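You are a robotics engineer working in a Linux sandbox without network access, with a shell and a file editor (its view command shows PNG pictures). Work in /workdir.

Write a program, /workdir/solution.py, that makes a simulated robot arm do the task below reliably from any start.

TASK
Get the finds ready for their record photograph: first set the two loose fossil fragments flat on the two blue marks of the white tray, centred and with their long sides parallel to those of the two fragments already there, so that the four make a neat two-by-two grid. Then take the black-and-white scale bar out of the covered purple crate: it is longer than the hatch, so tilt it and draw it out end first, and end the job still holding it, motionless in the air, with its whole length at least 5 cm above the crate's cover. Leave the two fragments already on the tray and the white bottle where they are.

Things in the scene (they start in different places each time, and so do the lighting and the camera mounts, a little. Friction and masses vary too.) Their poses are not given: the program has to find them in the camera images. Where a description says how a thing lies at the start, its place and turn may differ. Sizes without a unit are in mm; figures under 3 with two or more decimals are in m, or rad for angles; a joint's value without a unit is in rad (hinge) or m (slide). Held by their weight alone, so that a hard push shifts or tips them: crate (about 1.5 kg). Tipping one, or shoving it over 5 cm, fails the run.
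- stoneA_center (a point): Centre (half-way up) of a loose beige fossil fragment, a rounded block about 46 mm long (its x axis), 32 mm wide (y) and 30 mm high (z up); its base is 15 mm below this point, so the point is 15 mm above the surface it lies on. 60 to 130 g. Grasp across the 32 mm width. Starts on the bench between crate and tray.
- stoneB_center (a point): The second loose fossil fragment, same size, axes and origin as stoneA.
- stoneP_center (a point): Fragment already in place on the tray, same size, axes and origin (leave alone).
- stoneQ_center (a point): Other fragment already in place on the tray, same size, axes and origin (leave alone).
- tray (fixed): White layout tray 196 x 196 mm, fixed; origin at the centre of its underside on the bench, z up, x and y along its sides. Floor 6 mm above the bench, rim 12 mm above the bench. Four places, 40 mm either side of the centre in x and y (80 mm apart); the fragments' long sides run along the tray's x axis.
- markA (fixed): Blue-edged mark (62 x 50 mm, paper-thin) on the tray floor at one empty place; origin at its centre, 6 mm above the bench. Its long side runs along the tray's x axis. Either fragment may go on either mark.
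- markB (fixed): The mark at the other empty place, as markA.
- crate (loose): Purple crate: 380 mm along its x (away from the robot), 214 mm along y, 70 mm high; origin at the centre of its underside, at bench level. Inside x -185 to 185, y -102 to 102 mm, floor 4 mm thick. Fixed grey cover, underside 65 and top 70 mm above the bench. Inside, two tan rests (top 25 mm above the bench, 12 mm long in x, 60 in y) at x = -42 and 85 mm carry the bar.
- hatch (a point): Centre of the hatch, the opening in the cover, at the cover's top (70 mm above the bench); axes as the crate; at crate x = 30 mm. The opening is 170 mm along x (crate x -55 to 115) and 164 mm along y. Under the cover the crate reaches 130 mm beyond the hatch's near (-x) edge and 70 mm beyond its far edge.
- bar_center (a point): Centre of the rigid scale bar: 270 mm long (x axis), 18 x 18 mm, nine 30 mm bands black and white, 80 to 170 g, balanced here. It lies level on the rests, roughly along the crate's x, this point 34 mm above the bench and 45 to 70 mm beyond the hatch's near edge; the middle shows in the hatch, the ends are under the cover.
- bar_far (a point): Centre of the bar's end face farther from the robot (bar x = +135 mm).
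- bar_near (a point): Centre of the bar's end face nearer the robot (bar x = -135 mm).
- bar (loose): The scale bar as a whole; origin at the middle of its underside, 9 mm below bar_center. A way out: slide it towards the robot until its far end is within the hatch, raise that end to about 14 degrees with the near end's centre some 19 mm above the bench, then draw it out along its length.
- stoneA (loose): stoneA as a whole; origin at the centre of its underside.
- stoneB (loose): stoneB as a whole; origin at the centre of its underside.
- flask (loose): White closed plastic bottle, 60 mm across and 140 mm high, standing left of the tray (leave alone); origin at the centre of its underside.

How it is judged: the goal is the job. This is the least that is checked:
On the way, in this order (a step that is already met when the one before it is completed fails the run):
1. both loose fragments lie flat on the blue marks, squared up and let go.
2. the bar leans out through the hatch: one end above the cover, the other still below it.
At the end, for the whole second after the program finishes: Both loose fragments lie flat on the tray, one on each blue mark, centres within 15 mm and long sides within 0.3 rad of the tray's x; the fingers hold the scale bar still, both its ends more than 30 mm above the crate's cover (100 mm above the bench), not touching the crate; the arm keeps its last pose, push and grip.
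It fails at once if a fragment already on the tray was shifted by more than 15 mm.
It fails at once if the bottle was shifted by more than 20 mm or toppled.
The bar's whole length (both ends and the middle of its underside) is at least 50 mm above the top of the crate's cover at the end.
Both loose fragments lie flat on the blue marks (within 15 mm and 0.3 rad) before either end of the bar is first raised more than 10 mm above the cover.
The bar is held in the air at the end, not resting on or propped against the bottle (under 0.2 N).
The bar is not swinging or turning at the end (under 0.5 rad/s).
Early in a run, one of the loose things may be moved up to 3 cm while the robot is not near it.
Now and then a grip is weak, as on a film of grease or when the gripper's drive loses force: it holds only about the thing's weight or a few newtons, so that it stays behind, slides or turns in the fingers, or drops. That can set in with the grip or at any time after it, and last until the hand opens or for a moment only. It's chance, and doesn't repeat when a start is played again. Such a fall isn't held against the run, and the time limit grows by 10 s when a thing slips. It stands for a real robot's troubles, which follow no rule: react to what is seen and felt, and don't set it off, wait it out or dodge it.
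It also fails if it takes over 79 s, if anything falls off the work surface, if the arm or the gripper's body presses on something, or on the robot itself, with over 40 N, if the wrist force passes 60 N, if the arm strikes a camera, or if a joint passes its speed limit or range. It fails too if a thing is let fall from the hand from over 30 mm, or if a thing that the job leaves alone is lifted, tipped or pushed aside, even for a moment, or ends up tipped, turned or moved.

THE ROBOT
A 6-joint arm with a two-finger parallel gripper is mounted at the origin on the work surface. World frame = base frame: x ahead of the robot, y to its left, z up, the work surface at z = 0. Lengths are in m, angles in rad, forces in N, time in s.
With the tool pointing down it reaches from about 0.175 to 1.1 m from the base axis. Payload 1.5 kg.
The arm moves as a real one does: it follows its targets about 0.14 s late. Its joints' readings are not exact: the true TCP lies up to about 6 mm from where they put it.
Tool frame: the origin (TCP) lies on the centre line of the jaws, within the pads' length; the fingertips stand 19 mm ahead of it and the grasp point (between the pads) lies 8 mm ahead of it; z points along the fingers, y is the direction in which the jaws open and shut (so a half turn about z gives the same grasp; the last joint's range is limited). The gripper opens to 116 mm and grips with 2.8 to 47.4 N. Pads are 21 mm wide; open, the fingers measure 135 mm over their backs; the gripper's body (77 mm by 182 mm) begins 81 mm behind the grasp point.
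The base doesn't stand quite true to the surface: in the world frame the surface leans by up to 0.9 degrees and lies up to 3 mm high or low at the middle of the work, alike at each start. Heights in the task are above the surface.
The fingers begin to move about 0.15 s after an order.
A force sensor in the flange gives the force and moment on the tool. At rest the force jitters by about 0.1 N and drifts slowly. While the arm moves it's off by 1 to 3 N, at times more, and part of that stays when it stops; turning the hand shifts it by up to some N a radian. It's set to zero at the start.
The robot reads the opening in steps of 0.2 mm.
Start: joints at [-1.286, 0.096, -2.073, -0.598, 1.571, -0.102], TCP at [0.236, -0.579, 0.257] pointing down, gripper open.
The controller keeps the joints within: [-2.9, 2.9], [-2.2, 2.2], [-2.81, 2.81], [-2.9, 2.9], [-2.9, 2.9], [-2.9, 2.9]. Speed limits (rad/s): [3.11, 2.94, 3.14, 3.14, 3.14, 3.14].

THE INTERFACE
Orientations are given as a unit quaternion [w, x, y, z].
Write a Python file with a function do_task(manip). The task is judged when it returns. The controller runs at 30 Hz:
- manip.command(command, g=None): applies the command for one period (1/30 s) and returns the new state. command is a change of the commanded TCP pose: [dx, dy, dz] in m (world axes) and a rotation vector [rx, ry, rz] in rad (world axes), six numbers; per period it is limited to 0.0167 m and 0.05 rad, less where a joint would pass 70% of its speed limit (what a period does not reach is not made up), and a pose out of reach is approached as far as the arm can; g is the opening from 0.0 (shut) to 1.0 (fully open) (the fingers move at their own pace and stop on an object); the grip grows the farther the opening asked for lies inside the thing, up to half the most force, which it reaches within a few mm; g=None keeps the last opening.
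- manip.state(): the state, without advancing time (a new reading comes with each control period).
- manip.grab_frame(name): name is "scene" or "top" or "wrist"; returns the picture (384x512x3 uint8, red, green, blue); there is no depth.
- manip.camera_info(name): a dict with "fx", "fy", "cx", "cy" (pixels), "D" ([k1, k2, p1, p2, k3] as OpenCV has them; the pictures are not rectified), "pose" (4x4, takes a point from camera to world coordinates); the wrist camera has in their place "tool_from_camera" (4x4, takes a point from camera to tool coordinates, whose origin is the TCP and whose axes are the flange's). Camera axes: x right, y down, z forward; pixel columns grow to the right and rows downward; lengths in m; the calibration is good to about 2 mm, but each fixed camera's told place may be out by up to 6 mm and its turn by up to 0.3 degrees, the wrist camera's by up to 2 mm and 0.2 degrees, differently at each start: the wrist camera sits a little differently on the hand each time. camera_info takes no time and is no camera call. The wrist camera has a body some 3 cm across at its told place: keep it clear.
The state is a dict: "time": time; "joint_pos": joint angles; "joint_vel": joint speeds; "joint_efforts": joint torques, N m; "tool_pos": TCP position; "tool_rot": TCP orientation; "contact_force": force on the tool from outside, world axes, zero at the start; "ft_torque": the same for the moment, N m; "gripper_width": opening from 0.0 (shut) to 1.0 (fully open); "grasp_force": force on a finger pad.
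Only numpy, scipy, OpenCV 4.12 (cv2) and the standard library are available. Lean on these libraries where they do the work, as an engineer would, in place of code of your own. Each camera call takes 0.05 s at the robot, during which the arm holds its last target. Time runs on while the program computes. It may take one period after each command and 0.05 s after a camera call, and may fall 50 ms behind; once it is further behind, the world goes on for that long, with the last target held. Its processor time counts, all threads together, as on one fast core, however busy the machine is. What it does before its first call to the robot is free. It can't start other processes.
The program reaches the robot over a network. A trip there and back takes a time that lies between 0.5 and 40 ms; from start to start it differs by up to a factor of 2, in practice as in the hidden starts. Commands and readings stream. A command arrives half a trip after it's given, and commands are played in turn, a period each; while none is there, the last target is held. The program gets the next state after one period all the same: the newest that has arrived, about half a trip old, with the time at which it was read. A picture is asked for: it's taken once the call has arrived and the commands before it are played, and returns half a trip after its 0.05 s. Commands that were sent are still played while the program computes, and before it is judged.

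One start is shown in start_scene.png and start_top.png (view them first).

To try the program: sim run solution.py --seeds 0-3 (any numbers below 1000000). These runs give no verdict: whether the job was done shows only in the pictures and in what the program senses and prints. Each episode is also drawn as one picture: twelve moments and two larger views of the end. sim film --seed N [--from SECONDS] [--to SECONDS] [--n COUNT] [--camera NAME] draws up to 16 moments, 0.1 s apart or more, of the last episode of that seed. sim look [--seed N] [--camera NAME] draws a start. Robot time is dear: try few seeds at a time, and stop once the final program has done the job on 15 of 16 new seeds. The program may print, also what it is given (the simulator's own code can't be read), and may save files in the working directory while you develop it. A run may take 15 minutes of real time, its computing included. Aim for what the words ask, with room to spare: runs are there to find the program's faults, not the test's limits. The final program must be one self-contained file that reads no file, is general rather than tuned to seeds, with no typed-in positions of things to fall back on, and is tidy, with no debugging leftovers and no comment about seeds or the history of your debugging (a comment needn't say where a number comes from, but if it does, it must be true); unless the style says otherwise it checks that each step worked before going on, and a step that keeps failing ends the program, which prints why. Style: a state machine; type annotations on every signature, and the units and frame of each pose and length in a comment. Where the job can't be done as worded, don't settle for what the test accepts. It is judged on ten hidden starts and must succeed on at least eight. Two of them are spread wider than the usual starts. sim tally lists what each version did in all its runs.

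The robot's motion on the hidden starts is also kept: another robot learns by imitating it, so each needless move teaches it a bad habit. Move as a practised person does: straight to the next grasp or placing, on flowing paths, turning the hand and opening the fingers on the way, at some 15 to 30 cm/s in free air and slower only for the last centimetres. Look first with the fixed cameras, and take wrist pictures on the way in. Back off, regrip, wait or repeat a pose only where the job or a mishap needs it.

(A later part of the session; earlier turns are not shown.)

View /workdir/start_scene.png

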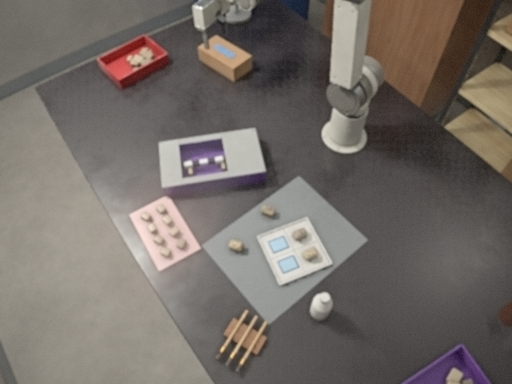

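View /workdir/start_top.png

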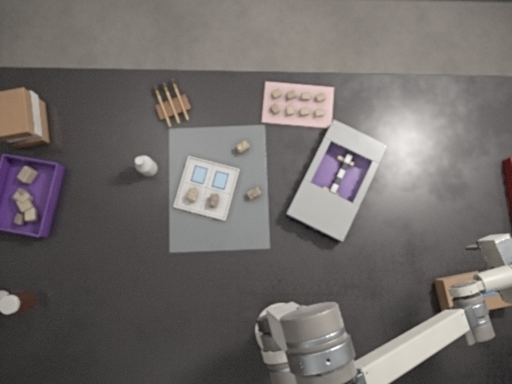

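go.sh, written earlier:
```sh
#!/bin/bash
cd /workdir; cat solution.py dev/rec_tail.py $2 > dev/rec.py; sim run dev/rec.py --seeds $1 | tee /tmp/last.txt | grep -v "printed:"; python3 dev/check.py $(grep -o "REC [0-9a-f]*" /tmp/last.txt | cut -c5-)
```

```bash
cd /workdir && wc solution.py && sed -n 1,420p solution.py
```

```bash
cd /workdir && sed -n '420,$p' solution.py | head -c 29000
```

```bash
cd /workdir && sim tally; cat dev/go.sh
```

```text
 1224  8079 63854 solution.py
"""Lay two fossil fragments on the tray's marks, then draw the scale bar out of the crate.

Conventions, unless a comment says otherwise: lengths in m, angles in rad, forces in N,
times in s. A pose is [x, y, z, yaw, pitch]; positive pitch raises the body's +x end.
Poses and points are in the bench frame: the robot's base frame, tilted so that the bench
is the plane z = 0. The hand frame has its origin at the grasp point between the pads,
z up along the fingers, y along the jaws' travel and x towards the wrist camera.
"""
from __future__ import annotations

from collections import Counter, deque
from collections.abc import Callable, Iterator, Sequence
from dataclasses import dataclass, replace
from enum import Enum, auto
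from itertools import combinations_with_replacement, permutations, product
from typing import Any

import cv2
import numpy as np
from numpy.typing import ArrayLike
from scipy.optimize import least_squares
from scipy.spatial.transform import Rotation, Slerp

cv2.setNumThreads(1)
Array = np.ndarray

# The things' sizes: m, each in its own frame.
STONE = np.array([0.046, 0.032, 0.030])  # origin at the centre of the underside
TRAY = np.array([0.196, 0.196])  # origin at the centre of the underside
TRAY_FLOOR, TRAY_RIM = 0.006, 0.012  # z
TRAY_PLACES = np.array([[0.04, 0.04], [0.04, -0.04], [-0.04, 0.04], [-0.04, -0.04]])
MARK = np.array([0.062, 0.050])
CRATE = np.array([0.380, 0.214])  # origin at the centre of the underside
CRATE_FLOOR, COVER_UNDER, COVER_TOP = 0.004, 0.065, 0.070  # z
HATCH = np.array([0.170, 0.164])
HATCH_NEAR, HATCH_MIDDLE, HATCH_FAR = -0.055, 0.030, 0.115  # x
RESTS = ((-0.048, -0.036, 0.025), (0.079, 0.091, 0.025))  # from x, to x, z of the top
BAR_HALF, BAR_RADIUS = 0.135, 0.009  # half length, half thickness; origin at the centre
BAND = 0.030  # length of a black or white band
BLACK_BANDS, WHITE_BANDS = (-0.12, -0.06, 0.0, 0.06, 0.12), (-0.09, -0.03, 0.03, 0.09)  # x of middles
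BOTTLE_RINGS = ((0.030, 0.0), (0.030, 0.095), (0.015, 0.125), (0.015, 0.140))  # radius, z

# The gripper's sizes: m, hand frame.
JAW_SPAN = 0.116
FINGER = np.array([0.021, 0.010])  # in x and y
FINGERTIP = 0.011  # below the grasp point
BODY = np.array([0.077, 0.182])  # in x and y
BODY_ABOVE = 0.081  # the body's underside, above the grasp point
TOOL_FROM_HAND = np.array([[1.0, 0, 0, 0], [0, -1, 0, 0], [0, 0, -1, 0.008], [0, 0, 0, 1]])

# The base's fixed misalignment with the bench (rad about x, m in z), measured with the wrist
# camera and by touch.
BASE_FROM_BENCH = np.eye(4)
BASE_FROM_BENCH[:3, :3] = Rotation.from_euler("x", -0.0135).as_matrix()
BASE_FROM_BENCH[2, 3] = 0.005
BENCH_FROM_BASE = np.linalg.inv(BASE_FROM_BENCH)


# ---------------------------------------------------------------------------------- geometry

Outline = tuple[Array, Array]  # points (n x 3, m) and unit tangents, in a body's frame


def pose(x: float = 0.0, y: float = 0.0, z: float = 0.0, yaw: float = 0.0, pitch: float = 0.0) -> Array:
    """A pose from its parts (m, rad)."""
    return np.array([x, y, z, yaw, pitch], float)


def raised(frame: Array, height: float) -> Array:
    """A pose moved up by a height (m)."""
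    return frame + pose(z=height)


def at_height(frame: Array, z: float) -> Array:
    """A pose moved up or down to z (m)."""
    return raised(frame, z - frame[2])


def wrap(angle: float, period: float = 2 * np.pi) -> float:
    """The equivalent angle nearest to zero (rad)."""
    return (angle + period / 2) % period - period / 2


def apart(a: Array, b: Array) -> float:
    """Horizontal distance (m) between two poses or points."""
    return float(np.hypot(*(a[:2] - b[:2])))


def placed(frame: Array, points: ArrayLike) -> Array:
    """Points (n x 3, m) from a body's frame into its parent's, for one pose or an array of them."""
    x, y, z = np.asarray(points, float).T
    px, py, pz, yaw, pitch = np.moveaxis(frame, -1, 0)[..., None]
    ahead = x * np.cos(pitch) - z * np.sin(pitch)
    return np.stack([px + ahead * np.cos(yaw) - y * np.sin(yaw),
                     py + ahead * np.sin(yaw) + y * np.cos(yaw),
                     pz + x * np.sin(pitch) + z * np.cos(pitch)], axis=-1)


def inside(frame: Array, points: Array) -> Array:
    """Points (... x 3, m) from the parent's frame into a body's."""
    return (points - frame[:3]) @ matrix(frame)[:3, :3]


def matrix(frame: Array) -> Array:
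    """A pose as a 4x4 transform (m) from the body's frame to its parent's."""
    result = np.eye(4)
    result[:3, :3] = (placed(frame, np.eye(3)) - frame[:3]).T
    result[:3, 3] = frame[:3]
    return result


def pose_of(transform: Array) -> Array:
    """The pose of a 4x4 transform (m); any roll is dropped."""
    return pose(*transform[:3, 3], np.arctan2(-transform[0, 1], transform[1, 1]),
                np.arctan2(transform[2, 0], transform[2, 2]))


def compose(frame: Array, local: Array) -> Array:
    """A pose from a body's frame into its parent's."""
    return pose_of(matrix(frame) @ matrix(local))


def relative(frame: Array, other: Array) -> Array:
    """A pose from the parent's frame into a body's."""
    return pose_of(np.linalg.inv(matrix(frame)) @ matrix(other))


def holding(thing: Array, held: Array) -> Array:
    """The hand's pose that brings a thing, `held` at a pose in the hand frame, to a pose."""
    return pose_of(matrix(thing) @ np.linalg.inv(matrix(held)))


def varied(frames: Array, *ranges: ArrayLike) -> Array:
    """Poses (n x 5) with every combination of offsets (m, rad) in x, y, z, yaw and pitch added."""
    offsets = np.stack(np.meshgrid(*ranges, *[0.0] * (5 - len(ranges))), axis=-1).reshape(-1, 5)
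    return (frames.reshape(-1, 1, 5) + offsets).reshape(-1, 5)


def steps(reach: float, step: float) -> Array:
    """Values a step apart, from -reach to reach."""
    return step * np.arange(-round(reach / step), round(reach / step) + 1)


def rectangle(size: ArrayLike, centre: ArrayLike = (0.0, 0.0), z: float = 0.0) -> Array:
    """Corners (4 x 3, m) of a level rectangle, anticlockwise from above."""
    corners = np.array([[1, -1], [1, 1], [-1, 1], [-1, -1]]) * np.asarray(size)[:2] / 2 + centre
    return np.column_stack([corners, np.full(4, z)])


def block(size: ArrayLike, low: float, high: float, centre: ArrayLike = (0.0, 0.0)) -> Array:
    """Corners (8 x 3, m) of an upright block."""
    return np.vstack([rectangle(size, centre, low), rectangle(size, centre, high)])


def ring(radius: float, z: float) -> Array:
    """Points (16 x 3, m) on a level circle, anticlockwise from above."""
    angles = np.linspace(0, 2 * np.pi, 16, endpoint=False)
    return np.column_stack([radius * np.cos(angles), radius * np.sin(angles), np.full(16, z)])


def around(polygon: Array, spacing: float) -> Outline:
    """Points about `spacing` (m) apart on the sides of a polygon (m), and the sides' directions."""
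    sides = np.roll(polygon, -1, axis=0) - polygon
    lengths = np.linalg.norm(sides, axis=1)
    counts = np.maximum(1, np.round(lengths / spacing)).astype(int)
    side = np.repeat(np.arange(len(polygon)), counts)
    share = np.concatenate([(np.arange(n) + 1) / (n + 1) for n in counts])
    return polygon[side] + share[:, None] * sides[side], sides[side] / lengths[side, None]


def joined(outlines: Sequence[Outline]) -> Outline:
    return np.vstack([points for points, _ in outlines]), np.vstack([tangents for _, tangents in outlines])


def left_of(outline: Outline, point: Array) -> Array:
    """For each point of an outline, whether a point (m, same frame) is on its left, from above."""
    return np.cross(outline[1], point - outline[0])[:, 2] > 0


def beyond(points: Array, frame: Array, size: ArrayLike) -> Array:
    """Horizontal distances (m) of points or poses from a rectangle at a pose; negative inside it."""
    excess = np.abs(inside(frame, points[..., :3])[..., :2]) - np.asarray(size)[:2] / 2
    return np.linalg.norm(np.maximum(excess, 0), axis=-1) + np.minimum(excess.max(axis=-1), 0)


def bar_ends(bar: Array) -> Array:
    """The centres (2 x 3, m) of the bar's near and far end, in the frame its pose is given in."""
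    return placed(bar, [[-BAR_HALF, 0, 0], [BAR_HALF, 0, 0]])


def ends_out(bar: Array) -> int:
    """How many ends of the bar (pose in the crate frame) are out: none, the far one, or both."""
    near, far = bar_ends(bar)
    far_out = far[0] > HATCH_FAR - 0.012 and bar[2] + (HATCH_FAR - bar[0]) * np.tan(bar[4]) > COVER_UNDER
    return 2 if near[2] > COVER_TOP else int(far_out)


def resting_bar(x: float, out: int) -> Array:
    """The pose (crate frame) in which the bar lies lowest, its centre at x (m) and `out` ends out."""
    supports = [(-1.0, 1.0, CRATE_FLOOR), *RESTS, (HATCH_FAR, CRATE[0] / 2, COVER_TOP),
                (-CRATE[0] / 2, HATCH_NEAR, COVER_TOP)][:3 + out]
    pitch = np.radians(np.arange(-10, 40.1, 0.25))
    first = x + BAR_RADIUS * np.sin(pitch) - BAR_HALF * np.cos(pitch)  # x where the underside begins
    last = first + 2 * BAR_HALF * np.cos(pitch)
    z = np.zeros_like(pitch)
    for start, end, top in supports:
        for touch in (np.maximum(start, first), np.minimum(end, last)):
            needed = top + BAR_RADIUS / np.cos(pitch) - (touch - x) * np.tan(pitch)
            z = np.where((start < last) & (end > first), np.maximum(z, needed), z)
    return pose(x, 0.0, z.min(), 0.0, pitch[z.argmin()])


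# Corners of convex shapes, and the hatch's outline: m, own frame.
BEVEL = 0.004  # of a fragment's edges
STONE_SHAPE = np.vstack([block(STONE - 2 * cut, cut[2], STONE[2] - cut[2]) for cut in BEVEL * (1 - np.eye(3))])
BOTTLE_SHAPE = np.vstack([ring(*section) for section in BOTTLE_RINGS])
HATCH_EDGE = around(rectangle(HATCH, (HATCH_MIDDLE, 0)), 0.007)


# ---------------------------------------------------------------------------------- pictures

@dataclass
class Blob:
    hull: Array  # pixels
    frame: Array  # pose of the rectangle that bounds it, x along its longer side
    size: Array  # m, that rectangle's sides


class View:
    """An undistorted picture with its camera's pose and a few colour signals."""

    def __init__(self, rgb: Array, info: dict[str, Any], camera: Array) -> None:
        self.lens = np.array([[info["fx"], 0, info["cx"]], [0, info["fy"], info["cy"]], [0, 0, 1]])
        self.camera = camera  # 4x4 (m), camera frame to bench frame
        self.eye = camera[:3, 3]  # m
        self.hand = pose()  # for a wrist picture, the hand's pose when it was taken
        picture = cv2.undistort(rgb, self.lens, np.asarray(info["D"], float)).astype(np.float32)
        red, green, self.blue = cv2.split(cv2.GaussianBlur(picture, (0, 0), 0.7))
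        self.light = (red + green + self.blue) / 3
        self.shade = np.log(self.light + 10)
        self.warm = red - self.blue
        self.beige = red + green - 2 * self.blue
        self.violet = red + self.blue - 2 * green
        self.clear = np.zeros(self.light.shape, np.uint8)  # 1 where nothing known is in the way
        self.clear[3:-3, 3:-3] = 1

    def tint(self, signal: Array) -> Array:
        """A colour signal as a share of the brightness, zero for the picture's greys."""
        share = cv2.blur(signal, (3, 3)) / (3 * self.light + 30)
        sparse = share[::8, ::8]
        greys = sparse[np.abs(sparse) < 0.03]
        return share - (np.median(greys) if greys.size else 0.0)

    def project(self, frame: Array, points: ArrayLike) -> Array:
        """Pixels of a body's points (n x 3, m, its own frame), for one pose or an array of them."""
        scaled = (placed(frame, points) - self.eye) @ (self.camera[:3, :3] @ self.lens.T)
        return scaled[..., :2] / np.maximum(scaled[..., 2:], 0.01)

    def hull(self, frame: Array, shape: Array) -> Array:
        """Silhouette (pixels) of a convex shape at a pose."""
        return cv2.convexHull(self.project(frame, shape).astype(np.float32))

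    def hide(self, frame: Array, shape: Array, margin: int = 3) -> None:
        """Mark the silhouette of a shape at a pose, and a margin (pixels), as being in the way."""
        polygon = np.round(self.hull(frame, shape)).astype(np.int32)
        cv2.fillConvexPoly(self.clear, polygon, 0)
        cv2.polylines(self.clear, [polygon], True, 0, 2 * margin)

    def silhouette(self, frame: Array, shape: Array, spacing: float) -> Outline:
        """The edges that bound a convex shape at a pose, as points `spacing` (m) apart."""
        pixels = self.project(frame, shape).astype(np.float32)
        return around(shape[cv2.convexHull(pixels, clockwise=True, returnPoints=False).ravel()], spacing)

    def normals(self, frame: Array, outline: Outline) -> tuple[Array, Array]:
        """Pixels of an outline at a pose, and the unit normals on its right in the picture."""
        points, tangents = outline
        pixels = self.project(frame, points)
        ahead = self.project(frame, points + 0.001 * tangents) - pixels
        ahead /= np.linalg.norm(ahead, axis=-1, keepdims=True) + 1e-9
        return pixels, ahead[..., ::-1] * [-1, 1]

    def blob(self, contour: Array, z: float) -> Blob:
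        """A patch of the picture (pixels), measured as if it lay at height z (m)."""
        hull = cv2.convexHull(contour).astype(np.float32)
        rays = cv2.convertPointsToHomogeneous(hull)[:, 0] @ (self.camera[:3, :3] @ np.linalg.inv(self.lens)).T
        points = self.eye + rays * ((z - self.eye[2]) / rays[:, 2:])
        centre, size, degrees = cv2.minAreaRect(points[:, :2].astype(np.float32))
        return Blob(hull, pose(*centre, z, np.radians(degrees + 90 * (size[1] > size[0]))), np.sort(size)[::-1])

    def blobs(self, mask: Array, z: float, thinnest: int = 3, bridged: int = 3) -> Iterator[Blob]:
        """The patches of a mask at height z (m), without thin parts and with gaps bridged (pixels)."""
        mask = cv2.morphologyEx(mask.astype(np.uint8), cv2.MORPH_OPEN, np.ones((thinnest, thinnest)))
        mask = cv2.morphologyEx(mask, cv2.MORPH_CLOSE, np.ones((bridged, bridged)))
        for contour in cv2.findContours(mask, cv2.RETR_EXTERNAL, cv2.CHAIN_APPROX_SIMPLE)[0]:
            if cv2.contourArea(contour) > 20:
                yield self.blob(contour, z)


def sample(image: Array, pixels: Array) -> Array:
    """An image's values at pixels (... x 2); zero outside it."""
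    flat = pixels.reshape(-1, 2).astype(np.float32)
    rows = np.resize(flat, (len(flat) // 1024 + 1, 1024, 2))  # remap wants a two-dimensional map
    return cv2.remap(image, rows, None, cv2.INTER_LINEAR).ravel()[:len(flat)].reshape(pixels.shape[:-1])


def best_shift(view: View, signal: Array, start: Array, outline: Outline, reach: float) -> Array:
    """The pose within `reach` (m) of a start at which a signal falls most across a level outline."""
    points, tangents = (part[::2] for part in outline)
    right = 0.004 * np.cross(tangents, [0, 0, 1])
    guesses = varied(start, steps(reach, 0.005), steps(reach, 0.005))
    high, low = view.project(guesses, points - right), view.project(guesses, points + right)
    falls = np.clip((sample(signal, high) - sample(signal, low)) / 40, 0, 1)
    scores = np.mean((falls - 0.4) * sample(view.clear, high) * sample(view.clear, low), axis=1)
    return guesses[np.argmax(scores - np.linalg.norm(guesses - start, axis=1))]


def fit(view: View, signal: Array, start: Array, outline: Callable[[Array], Outline], slack: Array,
        reaches: Sequence[int], contrast: float) -> tuple[Array, float]:
    """Move a body from a starting pose until a signal falls from left to right across its outline.

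    slack: the start's likely error (m, rad, body frame), zero for what is held fixed.
    reaches: how far (pixels) edges are sought in each round. contrast: least fall per pixel.
    Returns the pose and its support: the share of the visible outline that lies on an edge.
    """
    if slack[0] > 0.01:  # too far off to follow edges
        start = best_shift(view, signal, start, outline(start), slack[0])
    free = np.flatnonzero(slack)
    amounts, support = np.zeros(len(free)), 0.0  # the change from the start, in units of the slack

    def moved(by: Array) -> Array:
        change = np.zeros(5)
        change[free] = by * slack[free]
        return np.concatenate([placed(start, [change[:3]])[0], start[3:] + change[3:]])

    for reach in reaches:
        points, tangents = outline(moved(amounts))
        if len(points) < 8:
            return start, 0.0
        pixels, normals = view.normals(moved(amounts), (points, tangents))
        probes = pixels[:, None] + np.arange(-reach - 1.5, reach + 2)[:, None] * normals[:, None]
        clear = sample(view.clear, probes)
        falls = -np.diff(sample(signal, probes), axis=1) * clear[:, 1:] * clear[:, :-1]
        rows, peak = np.arange(len(points)), falls[:, 1:-1].argmax(axis=1) + 1
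        before, top, after = (falls[rows, peak + k] for k in (-1, 0, 1))
        found = (top > contrast) & (top >= np.maximum(before, after))
        if found.sum() < 8:
            return start, 0.0
        shift = peak - reach - 1 + (after - before) / (2 * (2 * top - before - after) + 1e-6)
        edges = (pixels + shift[:, None] * normals)[found]

        def misses(by: Array) -> Array:
            across = np.sum((view.project(moved(by), points[found]) - edges) * normals[found], axis=1)
            return np.concatenate([across, by])

        result = least_squares(misses, amounts, loss="cauchy", f_scale=0.3 + reach / 5, max_nfev=6, ftol=1e-3)
        amounts = result.x
        visible = max(np.count_nonzero(clear[:, reach + 1]), len(points) / 3)
        support = float(np.sum(np.abs(result.fun[:len(edges)]) < 1.5) / visible)
    return moved(amounts), support


# ---------------------------------------------------------------------------------- finding things

@dataclass
class Tray:
    frame: Array  # pose
    marks: list[int]  # indices into TRAY_PLACES

    def place(self, index: int) -> Array:
        """Pose of a fragment that lies true on one of the four places."""
        return compose(self.frame, pose(*TRAY_PLACES[index], TRAY_FLOOR))

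    def taken(self) -> list[Array]:
        """Poses of the two fragments that are on the tray from the start."""
        return [self.place(index) for index in range(4) if index not in self.marks]


def fit_tray(view: View, tray: Tray, slack: Array, reaches: Sequence[int]) -> tuple[Array, float]:
    """The tray's pose from the outer edges of its marks and rim, and the fit's support."""
    marks = [around(rectangle(MARK, TRAY_PLACES[i], TRAY_FLOOR), 0.004) for i in tray.marks]
    rim = around(rectangle(TRAY, z=TRAY_RIM)[::-1], 0.012)  # clockwise: the signal is low on white
    sharp = ~left_of(rim, inside(tray.frame, view.eye))  # an outer wall in view blurs the rim's edge
    outline = joined([*marks, (rim[0][sharp], rim[1][sharp])])
    return fit(view, -view.warm - view.light / 2, tray.frame, lambda _: outline, slack, reaches, 3)


def find_tray(view: View) -> Tray | None:
    """The tray in a fixed camera's picture: two blue marks, with fragments on the other places."""
    warm = view.tint(view.warm)
    blue = (warm < -0.035) & (view.tint(view.violet) < 0.025)
    blobs = [blob for blob in view.blobs(blue, TRAY_FLOOR) if blob.size[1] > 0.035 and blob.size[0] < 0.085]
    best, best_score = None, 0.0
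    for (first, second), (i, j) in product(permutations(blobs, 2), permutations(range(4), 2)):
        seen, spacing = second.frame[:2] - first.frame[:2], TRAY_PLACES[j] - TRAY_PLACES[i]
        yaw = wrap(np.arctan2(seen[1], seen[0]) - np.arctan2(spacing[1], spacing[0]))
        if i > j or abs(np.hypot(*seen) - np.hypot(*spacing)) > 0.012 or abs(yaw) > np.pi / 2:
            continue
        tray = Tray(compose(pose(*first.frame[:2], 0.0, yaw), pose(*-TRAY_PLACES[i])), [i, j])
        if sample(warm, view.project(np.array(tray.taken()), [[0, 0, 0.02]])).min() < 0.01:
            continue
        edges = joined([around(rectangle(MARK - 0.002, TRAY_PLACES[k], TRAY_FLOOR), 0.005) for k in (i, j)])
        score = -np.maximum(sample(warm, view.project(tray.frame, edges[0])), -0.04).mean()
        if score > best_score:
            best, best_score = tray, score
    if best is not None:
        best.frame = fit_tray(view, best, pose(0.005, 0.005, 0, 0.05), (2, 2))[0]
    return best


def cover_edges(view: View, crate: Array, outline: Outline) -> Outline:
    """Edges of the cover, which lies on their right, at the height at which they show.

    Where the cover's thin side is turned to the camera, that is its lower edge.
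    """
    points, tangents = outline
    z = np.where(left_of(outline, inside(crate, view.eye)), COVER_UNDER, COVER_TOP)
    return np.column_stack([points[:, :2], z]), tangents


def fit_crate(view: View, crate: Array, reach: float, reaches: Sequence[int]) -> tuple[Array, float]:
```

```text
def fit_crate(view: View, crate: Array, reach: float, reaches: Sequence[int]) -> tuple[Array, float]:
    """The crate's rough pose, within `reach` (m) of a pose, from all its cover's edges; and the support."""
    outline = cover_edges(view, crate, joined([HATCH_EDGE, around(rectangle(CRATE)[::-1], 0.012)]))
    return fit(view, view.violet - view.light / 2, crate, lambda _: outline, pose(reach, reach, 0, 0.1), reaches, 4)


def fit_hatch(view: View, crate: Array) -> tuple[Array, float]:
    """The crate's exact pose, near a pose, from the purple that shows in its hatch; and the support."""
    outline = cover_edges(view, crate, HATCH_EDGE)
    return fit(view, view.violet, crate, lambda _: outline, pose(0.005, 0.005, 0.005, 0.03), (10, 4, 2), 3)


def find_crate(view: View) -> Array | None:
    """The crate's pose in a fixed camera's picture: a purple square set in a pale cover."""
    best, best_support = None, 0.4
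    parts = [blob for blob in view.blobs(view.tint(view.violet) > 0.035, COVER_TOP, thinnest=5)
             if 0.1 < blob.size[0] < 0.23]
    for a, b in combinations_with_replacement(parts, 2):  # the bar may cut the square in two
        blob = view.blob(np.vstack([a.hull, b.hull]), COVER_TOP)
        if np.abs(blob.size - HATCH).max() > 0.05:
            continue
        for yaw in blob.frame[3] + np.arange(4) * np.pi / 2:
            frame = compose(pose(*blob.frame[:2], 0.0, yaw), pose(-HATCH_MIDDLE))
            if frame[:2] @ [np.cos(yaw), np.sin(yaw)] > 0:  # its x points away from the robot
                frame, support = fit_crate(view, frame, 0.01, (8, 6, 4, 2))
                if support > best_support:
                    best, best_support = frame, support
    return best


def fit_stone(view: View, stone: Array, slack: Array, reaches: Sequence[int]) -> tuple[Array, float]:
    """A fragment's pose from its silhouette, and the fit's support."""
    return fit(view, view.beige, stone, lambda at: view.silhouette(at, STONE_SHAPE, 0.002), slack, reaches, 2.5)


def overlap(a: Array, b: Array) -> float:
    """Intersection over union of two convex polygons (pixels)."""
    common = cv2.intersectConvexConvex(a, b)[0]
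    return common / (cv2.contourArea(a) + cv2.contourArea(b) - common)


def single_stones(view: View, blob: Blob, z: float) -> list[Blob]:
    """A blob as it is, or halved if it is as large as two fragments that stand at height z (m)."""
    one = view.hull(at_height(blob.frame, z), STONE_SHAPE)
    blurred_area = cv2.contourArea(one) + 2.5 * cv2.arcLength(one, True)  # colour bleeds some pixels
    if cv2.contourArea(blob.hull) < 1.5 * blurred_area:
        return [blob]
    halves = (view.hull(blob.frame, rectangle((0.1, 0.1), (side * 0.05, 0))) for side in (-1, 1))
    return [view.blob(cv2.intersectConvexConvex(blob.hull, half)[1], blob.frame[2]) for half in halves]


def find_stones(view: View, floor: Callable[[Array], float], wanted: Callable[[Array], bool]) -> list[Array]:
    """Poses of the fragments at wanted places, best match first. floor: the z (m) under a place."""
    beige = (view.tint(view.beige) > 0.04) & (view.tint(view.violet) < 0.022) & (view.clear > 0)
    reaches = [2 + int(span * view.lens[0, 0] / view.eye[2]) for span in (0.004, 0.002, 0.0)]  # m to pixels
    matches = []
    for patch in view.blobs(beige, STONE[2] / 2):
        if patch.size[1] < 0.02 or patch.size[0] > 0.13 or not wanted(patch.frame):
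            continue
        z = floor(patch.frame)
        for blob in single_stones(view, view.blob(patch.hull, z + STONE[2] / 2), z):
            guesses = [pose(*blob.frame[:2], z, yaw) for yaw in np.linspace(0, np.pi, 12, endpoint=False)]
            overlaps = [overlap(view.hull(guess, STONE_SHAPE), blob.hull) for guess in guesses]
            guess, slack = guesses[np.argmax(overlaps)], pose(0.005, 0.005, 0, 0.2)
            stone, support = fit_stone(view, guess, slack, reaches)
            if support < 0.7:  # a rough blob may have misled by a quarter turn
                turned = fit_stone(view, guess + pose(yaw=np.pi / 2), slack, reaches)
                stone, support = max((stone, support), turned, key=lambda result: result[1])
            if max(overlaps) > 0.45 and support > 0.35:
                matches.append((max(overlaps) * support, stone))
    return [stone for _, stone in sorted(matches, key=lambda match: -match[0])]


def sag(gripped: View, now: View, held: Array) -> float:
    """How far (m) a held fragment has slid along the fingers between two wrist pictures.

    held: its pose in the hand frame when it was gripped. No match counts as the longest slide.
    """
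    stone, top = compose(gripped.hand, held), rectangle(0.7 * STONE, z=STONE[2])
    pixels = gripped.project(stone, top)
    u, v, wide, high = cv2.boundingRect(pixels.astype(np.float32))
    before, after = (np.abs(view.shade - cv2.blur(view.shade, (7, 7))) for view in (gripped, now))
    scores = cv2.matchTemplate(after[v - 20:v + high + 20, u - 4:u + wide + 4],
                               before[v:v + high, u:u + wide], cv2.TM_CCOEFF_NORMED)
    _, best, _, (_, row) = cv2.minMaxLoc(scores)
    rows_per_m = np.mean(pixels - gripped.project(raised(stone, -0.01), top), axis=0)[1] / 0.01
    return min(0.02, abs((row - 20) / rows_per_m)) if best > 0.25 else 0.02


def find_clutter(view: View) -> list[Blob]:
    """Pink and red things on the bench that are far larger than a fragment."""
    reddish = (view.tint(view.violet) > 0.012) & (view.tint(view.warm) > 0.012)
    return [blob for blob in view.blobs(reddish, 0.01, bridged=5) if blob.size[1] > 0.08]


def find_bottle(view: View, near: Array, reach: float, tray: Tray) -> Array:
    """The likeliest pose of the bottle off the tray, within `reach` (m) of a pose."""
    body, cap = view.silhouette(near, BOTTLE_SHAPE, 0.01), around(ring(*BOTTLE_RINGS[-1])[::2], 1.0)
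    outline = joined([cap, body])
    nx, ny = view.normals(near, outline)[1].T
    slopes = [cv2.Sobel(view.shade, -1, *order, scale=1 / 8) for order in ((1, 0), (0, 1))]
    for half, step in ((reach, 0.005), (0.006, 0.0015)):
        guesses = varied(near, steps(half, step), steps(half, step))
        guesses = guesses[beyond(guesses, tray.frame, TRAY) > 0.015]
        pixels = view.project(guesses, outline[0])
        dx, dy = (sample(slope, pixels) for slope in slopes)
        fall = -(dx * nx + dy * ny)
        # The cap's top is brighter than what is round it; glare on the bench may outshine the sides.
        top = fall[:, :len(cap[0])] / 0.08
        sides = (np.maximum(fall, -0.7 * fall) - np.abs(dx * ny - dy * nx))[:, len(cap[0]):] / 0.15
        near = guesses[np.argmax(sum(np.sqrt(np.clip(part, 0, 1)).mean(axis=1) for part in (top, sides)))]
    return near


def uncovered(view: View, crate: Array, points: Array) -> Array:
    """Whether points (... x 3, m) are in sight past the crate's cover."""
    local, eye = inside(crate, points), inside(crate, view.eye)
    through = np.ones(points.shape[:-1], bool)
    for z in (COVER_UNDER, COVER_TOP):
        crossing = local + (eye - local) * (z - local[..., 2:]) / (eye[2] - local[..., 2:])
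        through &= np.all(np.abs(crossing[..., :2] - [HATCH_MIDDLE, 0]) < HATCH / 2 - 0.003, axis=-1)
    return through | (local[..., 2] > COVER_TOP)


def fit_bar(view: View, crate: Array, bar: Array, slack: Array, reaches: Sequence[int]) -> tuple[Array, float]:
    """The bar's pose from the edges of its black bands, and the fit's support."""
    bands = [around(rectangle((BAND, 2 * BAR_RADIUS), (x, 0), BAR_RADIUS), 0.003) for x in BLACK_BANDS]

    def outline(at: Array) -> Outline:
        points, tangents = joined(bands)
        # Where a side or end face is turned to the camera, its lower edge is the one that shows.
        outer = (tangents[:, 0] != 0) | (np.abs(points[:, 0]) > BAR_HALF - 0.001)
        points[outer & ~left_of((points, tangents), inside(at, view.eye)), 2] = -BAR_RADIUS
        shown = uncovered(view, crate, placed(at, points)) & (sample(view.clear, view.project(at, points)) > 0)
        return points[shown], tangents[shown]

    return fit(view, -view.blue, bar, outline, slack, reaches, 4)


def likeliest_bar(view: View, crate: Array, guesses: Array, expected: Array) -> Array | None:
    """Of many poses of the bar, the one whose changes from black to white match the picture best.

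    The bands repeat, so of equal matches the one nearest the expected pose is taken.
    """
    # Per change of colour: two points on its black side, then two on its white side (m, bar frame).
    probes = np.array([[x + side * (BAND / 2 + step), y, BAR_RADIUS] for x in WHITE_BANDS for side in (-1, 1)
                       for step in (0.005, -0.005) for y in (-0.005, 0.005)])
    pixels = view.project(guesses, probes).reshape(len(guesses), -1, 4, 2)
    shade = sample(view.shade, pixels)
    change = np.clip((shade[..., 2:].min(axis=-1) - shade[..., :2].max(axis=-1)) / 0.5, 0, 1)
    grey = sample(view.tint(view.violet), pixels).max(axis=-1) < 0.04
    shown = sample(view.clear, pixels).all(axis=-1) & uncovered(view, crate, placed(guesses, probes[::4]))
    matches = np.sum(shown * (change * grey - 0.3), axis=1)
    best = np.argmax(matches - 4 * np.linalg.norm((guesses - expected) * [1, 1, 1, 0.05, 0.05], axis=1))
    return guesses[best] if matches[best] > 1.0 else None


def settle_bar(view: View, crate: Array, bar: Array, fallen: bool) -> Array | None:
    """The exact pose of a bar that lies near a resting pose, or None if it is not seen there.

    From above, height and pitch are hard to see; they follow from what the bar lies on.
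    """
    level = pose(0.005, 0.005, 0, 0.05)  # slack, as in fit()
    bar, support = fit_bar(view, crate, bar, level, (8, 4, 2))
    local = relative(crate, bar)
    rest = compose(crate, resting_bar(local[0], ends_out(local)) + pose(y=local[1], yaw=local[3]))
    rested, rested_support = fit_bar(view, crate, rest, level, (3, 2))
    if rested_support > support - 0.1:
        bar, support = rested, rested_support
    if fallen and support < 0.6:  # it may be caught on something else
        freed, freed_support = fit_bar(view, crate, bar, pose(0.005, 0.005, 0.008, 0.05, 0.1), (8, 4, 2))
        if freed_support > support + 0.2:
            bar, support = freed, freed_support
    return bar if support > 0.4 else None


# ---------------------------------------------------------------------------------- the hand

RATE = 30.0  # control periods per second
FAST, STEADY, CAREFUL, CREEP = 0.27, 0.17, 0.08, 0.012  # m/s
YAW_RATE, PITCH_RATE = 1.3, 0.45  # rad/s
Leg = tuple[Array, float]  # the hand's pose at the leg's end, and its speed (m/s)


def tool_transform(state: dict[str, Any]) -> Array:
    """The measured 4x4 transform (m) from the tool frame to the base frame."""
    result = np.eye(4)
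    result[:3, :3] = Rotation.from_quat(state["tool_rot"], scalar_first=True).as_matrix()
    result[:3, 3] = state["tool_pos"]
    return result


class Hand:
    """Moves the gripper along a route of legs that may be changed under way.

    A lead pose runs along the legs. The arm is sent a weighted mean of the latest lead poses,
    which rounds the corners and eases every start and stop.
    """

    WEIGHTS = np.hanning(14)[1:-1] / np.hanning(14).sum()

    def __init__(self, manip: Any) -> None:
        self.manip = manip
        self.state = manip.state()
        self.sent = tool_transform(self.state)  # 4x4 (m), the commanded tool frame to the base frame
        self.lead = self.pose
        self.trail = deque([self.lead] * len(self.WEIGHTS), len(self.WEIGHTS))  # the latest lead poses
        self.route: deque[Leg] = deque()
        self.opening = self.width  # m, asked for
        self.forces = deque([np.array(self.state["contact_force"])] * 12, 12)  # N, base frame

    @property
    def pose(self) -> Array:
        """The measured pose of the hand."""
        return pose_of(BENCH_FROM_BASE @ tool_transform(self.state) @ TOOL_FROM_HAND)

    @property
    def width(self) -> float:
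        """The measured opening (m)."""
        return self.state["gripper_width"] * JAW_SPAN

    @property
    def push(self) -> Array:
        """The force (N, base frame) that has newly come on the hand, free of the sensor's drift."""
        return self.forces[-1] - np.mean(list(self.forces)[:6], axis=0)

    def follow(self, *legs: Leg) -> None:
        """Take a new route from where the lead pose is."""
        self.route = deque(legs)

    def halt(self) -> None:
        """Stop where the hand is now."""
        self.route.clear()
        self.lead = self.pose
        self.trail.extend([self.lead] * len(self.WEIGHTS))

    def step(self) -> None:
        """Play one control period."""
        left = 1 / RATE
        while self.route and left > 0:
            goal, speed = self.route[0]
            change = goal - self.lead
            needed = max(np.linalg.norm(change[:3]) / speed, abs(change[3]) / YAW_RATE, abs(change[4]) / PITCH_RATE)
            self.lead = self.route.popleft()[0] if needed <= left else self.lead + change * left / needed
            left -= needed
        self.trail.append(self.lead)
        target = BASE_FROM_BENCH @ matrix(self.WEIGHTS @ self.trail) @ np.linalg.inv(TOOL_FROM_HAND)
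        move = target[:3, 3] - self.sent[:3, 3]
        turn = Rotation.from_matrix(target[:3, :3] @ self.sent[:3, :3].T).as_rotvec()
        move /= max(1.0, np.linalg.norm(move) / 0.015)  # within what one period may ask for
        turn /= max(1.0, np.linalg.norm(turn) / 0.045)
        self.sent[:3, 3] += move
        self.sent[:3, :3] = Rotation.from_rotvec(turn).as_matrix() @ self.sent[:3, :3]
        self.state = self.manip.command([*move, *turn], float(np.clip(self.opening / JAW_SPAN, 0, 1)))
        self.forces.append(np.array(self.state["contact_force"]))

    def play(self, until: Callable[[], bool], longest: float) -> bool:
        """Play on until a condition holds, for at most `longest` s; whether it held."""
        for _ in range(round(longest * RATE)):
            self.step()
            if until():
                return True
        return False

    def travel(self, until: Callable[[], bool] = lambda: False, settle: float = 0.6) -> bool:
        """Play the route and `settle` s more, or until a condition holds; whether it held.

        The arm comes to rest about 0.6 s after the lead pose.
        """
        while self.route:
            self.step()
            if until():
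                return True
        return self.play(until, settle)

    def near(self, goal: Array, distance: float) -> bool:
        """Whether the hand is within a horizontal distance (m) of a pose, and nearly turned to it."""
        return apart(self.pose, goal) < distance and abs(wrap(self.pose[3] - goal[3])) < 0.3

    def arch(self, goal: Array, rise: float, top: float, drop: float) -> list[Leg]:
        """Legs that go straight up to `rise`, over at `top` and down to `drop` above a goal pose.

        The three heights are z (m). The hand turns on the way; a short way has a lower top.
        """
        start, distance = self.lead, apart(self.lead, goal)
        rise = max(rise, start[2])
        top = max(drop, min(top, rise + distance))

        def at(share: float, z: float, turned: float) -> Array:
            return at_height(start + (goal - start) * [share, share, 0, turned, turned], z)

        first, last = (min(0.4, 1.3 * max(0.0, top - z) / (distance + 1e-6)) for z in (rise, drop))
        return [(at(0, rise, 0), STEADY), (at(first, max(top, rise), first), FAST),
                (at(1 - last, top, 1), FAST), (at(1, drop, 1), (FAST + STEADY) / 2)]

    def descend(self, *legs: Leg) -> bool:
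        """Go down to a grasp, returning as it is time to order the fingers shut; whether it was free."""
        self.follow(*legs)
        blocked = self.travel(lambda: self.push[2] > 5.0, settle=0.2)
        if blocked:
            self.halt()
        return not blocked

    def shut(self, span: float) -> bool:
        """Shut the fingers on a thing `span` m across; whether they stopped on it."""
        self.opening = span - 0.010
        widths = deque([np.inf] * 2, 3)

        def stopped() -> bool:
            widths.append(self.width)
            return widths[-1] < span + 0.005 and widths[0] - widths[-1] < 0.0005

        return self.play(stopped, 1.0) and not self.empty(span)

    def empty(self, span: float) -> bool:
        """Whether the fingers have shut past a thing `span` m across."""
        return self.width < span - 0.005

    def let_go(self, opening: float) -> None:
        """Open the fingers to a width (m), returning as soon as they are off the thing."""
        width, self.opening = self.width, opening
        self.play(lambda: self.width > min(width + 0.002, opening - 0.002), 0.6)

    def watch(self, name: str) -> View:
        """A picture from a fixed camera."""
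        info = self.manip.camera_info(name)
        return View(self.manip.grab_frame(name), info, BENCH_FROM_BASE @ info["pose"])

    def look(self) -> View:
        """A wrist picture, with the gripper's own parts marked as in the way."""
        info, before = self.manip.camera_info("wrist"), self.manip.state()
        rgb = self.manip.grab_frame("wrist")
        self.state = self.manip.state()
        # The picture is exposed just before the call's 0.05 s begin, between these two readings.
        share = 1 - 0.058 / max(self.state["time"] - before["time"], 0.058)
        ends = BENCH_FROM_BASE @ np.array([tool_transform(before), tool_transform(self.state)])
        tool = (1 - share) * ends[0] + share * ends[1]
        tool[:3, :3] = Slerp([0, 1], Rotation.from_matrix(ends[:, :3, :3]))(share).as_matrix()
        view = View(rgb, info, tool @ info["tool_from_camera"])
        view.hand = pose_of(tool @ TOOL_FROM_HAND)
        offset = (before["gripper_width"] * JAW_SPAN + FINGER[1]) / 2
        for side in (-1, 1):
            view.hide(view.hand, block(FINGER, -FINGERTIP, BODY_ABOVE, (0, side * offset)))
        view.hide(view.hand, rectangle((0.024, 2 * BODY[1]), z=BODY_ABOVE))  # the fingers' slides
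        return view


# ---------------------------------------------------------------------------------- the job

TRIES = 4  # of anything that goes wrong
STONE_GRIP = 0.019  # m, the grasp point above a fragment's underside
BOTTLE_ROOM = 0.035  # m, wanted between the gripper's body and the bottle's axis
OVER_STONES, OVER_COVER = 0.065, 0.095  # m, z of the grasp point with the fingertips clear of them
BAR_GRIP = pose(z=0.003, pitch=-0.12)  # the hand in the bar's frame, leaning off the hatch's near edge
BAR_OPENING = 0.042  # m
SQUARED = np.array([1, 0, 1, 0, 1])  # keeps the x, z and pitch of a pose; the fingers set the rest to zero
HELD_BAR_SLACK = pose(0.005, 0.003, 0.005, 0.03, 0.1)  # as in fit()
# The bar's way out, as poses in the crate frame.
BAR_BACK = pose(-0.034, 0.0, 0.043, 0.0, 0.03)  # drawn back, its far end within the hatch
BAR_RISING = pose(-0.034, 0.0, 0.0455, 0.0, 0.17)
BAR_TILTED = pose(-0.026, 0.0, 0.0505, 0.0, 0.245)  # its far end above the cover
BAR_FREE = pose(0.092, 0.0, 0.0855, 0.0, 0.28)  # its near end within the hatch
BAR_SHOWN = 0.165  # m, z of its centre at the end: its underside is 86 mm above the cover
# Poses (crate frame) in which the bar can lie: on its rests, and wherever it may have fallen.
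BAR_ON_RESTS = np.array([resting_bar(x, 0) for x in np.arange(-0.042, 0.049, 0.005)])
BAR_FALLEN = np.array([resting_bar(x, out)
                       for out, (low, high) in enumerate([(-0.052, 0.05), (-0.018, 0.17), (-0.02, 0.08)])
                       for x in np.arange(low, high, 0.005)])


class Step(Enum):
    SURVEY = auto()
    REACH_STONE = auto()
    GRIP_STONE = auto()
    CARRY_STONE = auto()
    RELEASE_STONE = auto()
    FIND_STONE = auto()
    REACH_BAR = auto()
    GRIP_BAR = auto()
    DRAW_BAR = auto()
    REST_BAR = auto()
    DONE = auto()
    FAILED = auto()


@dataclass
class Pick:
    """How one fragment is to be taken to one mark."""

    stone: int  # index into Job.stones
    mark: int  # index into TRAY_PLACES
    endwise: bool  # across its length, where there is no room to take it across its width
    grasp: Array  # the hand's pose
    span: float  # m, the fragment's size between the fingers
    opening: float  # m, of the fingers on the way down
    cost: float  # m of travel, with penalties for lack of room


class Job:
    """The state machine: each step's method does its part, checks it and names the next step."""

    camera: str  # the fixed camera that made the survey
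    surveyed: Tray  # the tray as that camera has it
    bottle: Array  # pose, as that camera has it
    tray: Tray
    crate: Array  # pose
    bar: Array  # pose
    stones: list[Array]  # poses of the two loose fragments
    clutter: list[Blob]
    pick: Pick
    held: Array  # pose of the held thing, hand frame
    gripped: View  # the wrist picture taken as a fragment was gripped
    grip_force: float  # N, as the bar was gripped
    unloaded: Array  # N, base frame: the force sensor's reading just before that

    def __init__(self, manip: Any) -> None:
        self.hand = Hand(manip)
        self.setbacks: Counter[str] = Counter()
        self.tray_measured = False  # by the wrist camera
        self.fallen: set[int] = set()  # fragments that have slipped from the fingers
        self.bar_fallen = False

    def run(self) -> None:
        step = Step.SURVEY
        while step not in (Step.DONE, Step.FAILED):
            step = getattr(self, step.name.lower())()
        if step is Step.FAILED:
            self.hand.follow()
            self.hand.travel()

    def give_up(self, reason: str) -> Step:
        print(f"Giving up: {reason}.")
        return Step.FAILED

    def setback(self, reason: str, remedy: Step) -> Step:
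        """Go on with a remedy, unless the same thing has gone wrong too often."""
        self.setbacks[reason] += 1
        if self.setbacks[reason] >= TRIES:
            return self.give_up(f"{reason}, {TRIES} times over")
        print(f"{self.hand.state['time']:.1f} s: {reason}; trying again.")
        return remedy

    # ------------------------------------------------------------------------------ looking first

    def survey(self) -> Step:
        """Find everything roughly with a fixed camera, changing cameras if that fails."""
        self.camera = ("top", "scene")[sum(self.setbacks.values()) % 2]
        view = self.hand.watch(self.camera)
        tray, crate = find_tray(view), find_crate(view)
        if tray is None or crate is None:
            return self.setback("the tray or the crate is not to be seen", Step.SURVEY)
        self.surveyed, self.tray, self.crate, self.clutter = tray, replace(tray), crate, find_clutter(view)
        others = [(tray.frame, TRAY), (crate, CRATE), *((blob.frame, blob.size) for blob in self.clutter)]

        def loose(at: Array) -> bool:
            between = crate[1] - 0.1 < at[1] < tray.frame[1] + 0.1 and apart(at, (crate + tray.frame) / 2) < 0.4
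            return between and all(beyond(at, *other) > 0 for other in others)

        self.stones = find_stones(view, self.floor, loose)[:2]
        if len(self.stones) < 2:
            return self.setback("two loose fragments are not to be seen", Step.SURVEY)
        self.bottle = find_bottle(view, tray.frame + pose(y=0.22), 0.2, tray)
        self.bar = compose(crate, BAR_ON_RESTS[len(BAR_ON_RESTS) // 2])
        return Step.REACH_STONE

    def update_crate(self, crate: Array, support: float) -> bool:
        """Take over a fitted pose of the crate if it is well supported; whether it was."""
        if support < 0.45 or abs(crate[2]) > 0.015:
            return False
        self.crate, self.bar = crate, compose(crate, relative(self.crate, self.bar))
        return True

    def measure_tray(self, view: View) -> bool:
        """Update the tray's pose from a wrist picture; whether it is known that well."""
        slack = pose(0.004, 0.004, 0.002, 0.02) if self.tray_measured else pose(0.03, 0.03, 0.006, 0.05)
        frame, support = fit_tray(view, self.tray, slack, (10, 4, 2))
        if support > 0.35 and abs(frame[2]) < 0.015:
            self.tray.frame, self.tray_measured = frame, True
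        return self.tray_measured

    # ------------------------------------------------------------------------------ the fragments

    def floor(self, at: Array) -> float:
        """The z (m) of the bench, or of the tray's floor, under a pose."""
        return self.tray.frame[2] + (TRAY_FLOOR if beyond(at, self.tray.frame, TRAY) < 0 else 0.0)

    def lies_on(self, stone: int, mark: int) -> bool:
        at, place = self.stones[stone], self.tray.place(mark)
        return apart(at, place) < 0.008 and abs(wrap(at[3] - place[3], np.pi)) < 0.17

    def bottle_room(self, mark: int, endwise: bool) -> float:
        """The distance (m) from the gripper's body, as it sets down on a mark, to the bottle's axis."""
        return float(beyond(self.bottle, self.surveyed.place(mark), BODY[::-1] if endwise else BODY))

    def plan(self, stone: int, mark: int, endwise: bool, yaw: float) -> Pick:
        """A pick of one fragment for one mark, with the hand turned least from a yaw (rad)."""
        at, other, place = self.stones[stone], self.stones[1 - stone], self.tray.place(mark)
        span = STONE[0 if endwise else 1]
        grasp = pose(*at[:2], self.floor(at) + STONE_GRIP, yaw + wrap(at[3] + endwise * np.pi / 2 - yaw, np.pi))
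        fingers = placed(grasp, joined([around(rectangle(FINGER, (0, side * (span + FINGER[1]) / 2)), 0.004)
                                        for side in (-1, 1)])[0])
        tall = [(self.crate, CRATE), *((frame, STONE) for frame in [other, *self.tray.taken()])]
        clutter = min((beyond(fingers, blob.frame, blob.size).min() for blob in self.clutter), default=1.0)
        room = min(clutter + 0.008, *(beyond(fingers, *thing).min() for thing in tall))  # m, round the fingers
        if min(clutter, np.abs(beyond(fingers, self.tray.frame, TRAY)).min()) < 0.02:
            grasp = raised(grasp, 0.007)  # the fingertips stay above a low rim

        other_mark = sum(self.tray.marks) - mark
        later = [] if self.lies_on(1 - stone, other_mark) else [other, self.tray.place(other_mark)]
        trip = [self.hand.lead, at, place, *later, self.bar]
        crowded = BOTTLE_ROOM - self.bottle_room(mark, endwise)
        cost = (sum(map(apart, trip, trip[1:])) + 0.5 * endwise + 150 * max(0.0, 0.012 - room)
                + (1.0 + 100 * crowded if crowded > 0 else 0.0) + 5.0 * (apart(other, place) < 0.06))
        return Pick(stone, mark, endwise, grasp, span, span + float(np.clip(room, 0.008, 0.020)), cost)

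    def choose(self) -> Pick | None:
        """The best next pick, or None if both fragments lie on their marks."""
        pairs = list(product((0, 1), self.tray.marks))
        done = [pair for pair in pairs if self.lies_on(*pair)]
        picks = [self.plan(stone, mark, endwise, self.tray.frame[3]) for stone, mark in pairs
                 if all(stone != s and mark != m for s, m in done) for endwise in (False, True)]
        return min(picks, key=lambda pick: pick.cost, default=None)

    def spot(self, view: View, reach: float, other_reach: float) -> bool:
        """Update the loose fragments' poses from a wrist picture; whether the picked one was seen.

        The picked one is sought within `reach` (m) of where it was, the other within `other_reach`.
        """
        order = (self.pick.stone, 1 - self.pick.stone)
        known, reaches = [self.stones[stone] for stone in order], (reach, other_reach)
        for taken in self.tray.taken() + ([] if other_reach else known[1:]):
            view.hide(taken, STONE_SHAPE)

        def wanted(at: Array) -> bool:
            return (any(apart(at, was) < far + 0.02 for was, far in zip(known, reaches) if far)
                    and beyond(at, self.crate, CRATE) > 0
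                    and all(beyond(at, blob.frame, blob.size) > -0.01 for blob in self.clutter))

        def mismatch(pair: tuple[Array | None, ...]) -> float:
            return sum(far if at is None else apart(at, was) for at, was, far in zip(pair, known, reaches))

        seen = min(permutations([None, None, *find_stones(view, self.floor, wanted)], 2), key=mismatch)
        for stone, at in zip(order, seen):
            if at is not None:
                self.stones[stone] = at
        return seen[0] is not None

    def reach_stone(self) -> Step:
        """Go to the next fragment, correcting the way from a wrist picture on the way in."""
        hand, pick = self.hand, self.choose()
        if pick is None:
            return Step.REACH_BAR
        self.pick, hand.opening = pick, pick.opening
        # The hand stays above the gate (z, m) until it has seen where the fragment and the crate are.
        by_crate = beyond(pick.grasp, self.cr
```

```text
version 1, dev/probe0.py: 1 runs, on seeds 0; peak wrist force 0 N, highest fall 0 mm, largest shift of a thing to be left alone 0 mm
version 2, dev/probe1.py: 1 runs, on seeds 0; peak wrist force 62 N, highest fall 0 mm, largest shift of a thing to be left alone 0 mm
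version 3, dev/probe1.py: 1 runs, on seeds 0; peak wrist force 18 N, highest fall 0 mm, largest shift of a thing to be left alone 0 mm
version 4, dev/rec.py: 1 runs, on seeds 1; peak wrist force 2 N, highest fall 0 mm, largest shift of a thing to be left alone 0 mm
version 5, dev/rec.py: 5 runs, on seeds 0-1,11,36,45; peak wrist force 17 N, highest fall 0 mm, largest shift of a thing to be left alone 0 mm
version 6, dev/rec.py: 4 runs, on seeds 36,43,172,215; peak wrist force 9 N, highest fall 1 mm, largest shift of a thing to be left alone 0 mm
version 7, dev/rec.py: 1 runs, on seeds 300; peak wrist force 8 N, highest fall 34 mm, largest shift of a thing to be left alone 0 mm
version 8, dev/rec.py: 1 runs, on seeds 301; peak wrist force 7 N, highest fall 44 mm, largest shift of a thing to be left alone 0 mm
version 9, dev/rec.py: 1 runs, on seeds 302; peak wrist force 13 N, highest fall 7 mm, largest shift of a thing to be left alone 0 mm
The program as it stands hasn't run.
#!/bin/bash
cd /workdir; cat solution.py dev/rec_tail.py $2 > dev/rec.py; sim run dev/rec.py --seeds $1 | tee /tmp/last.txt | grep -v "printed:"; python3 dev/check.py $(grep -o "REC [0-9a-f]*" /tmp/last.txt | cut -c5-)
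```

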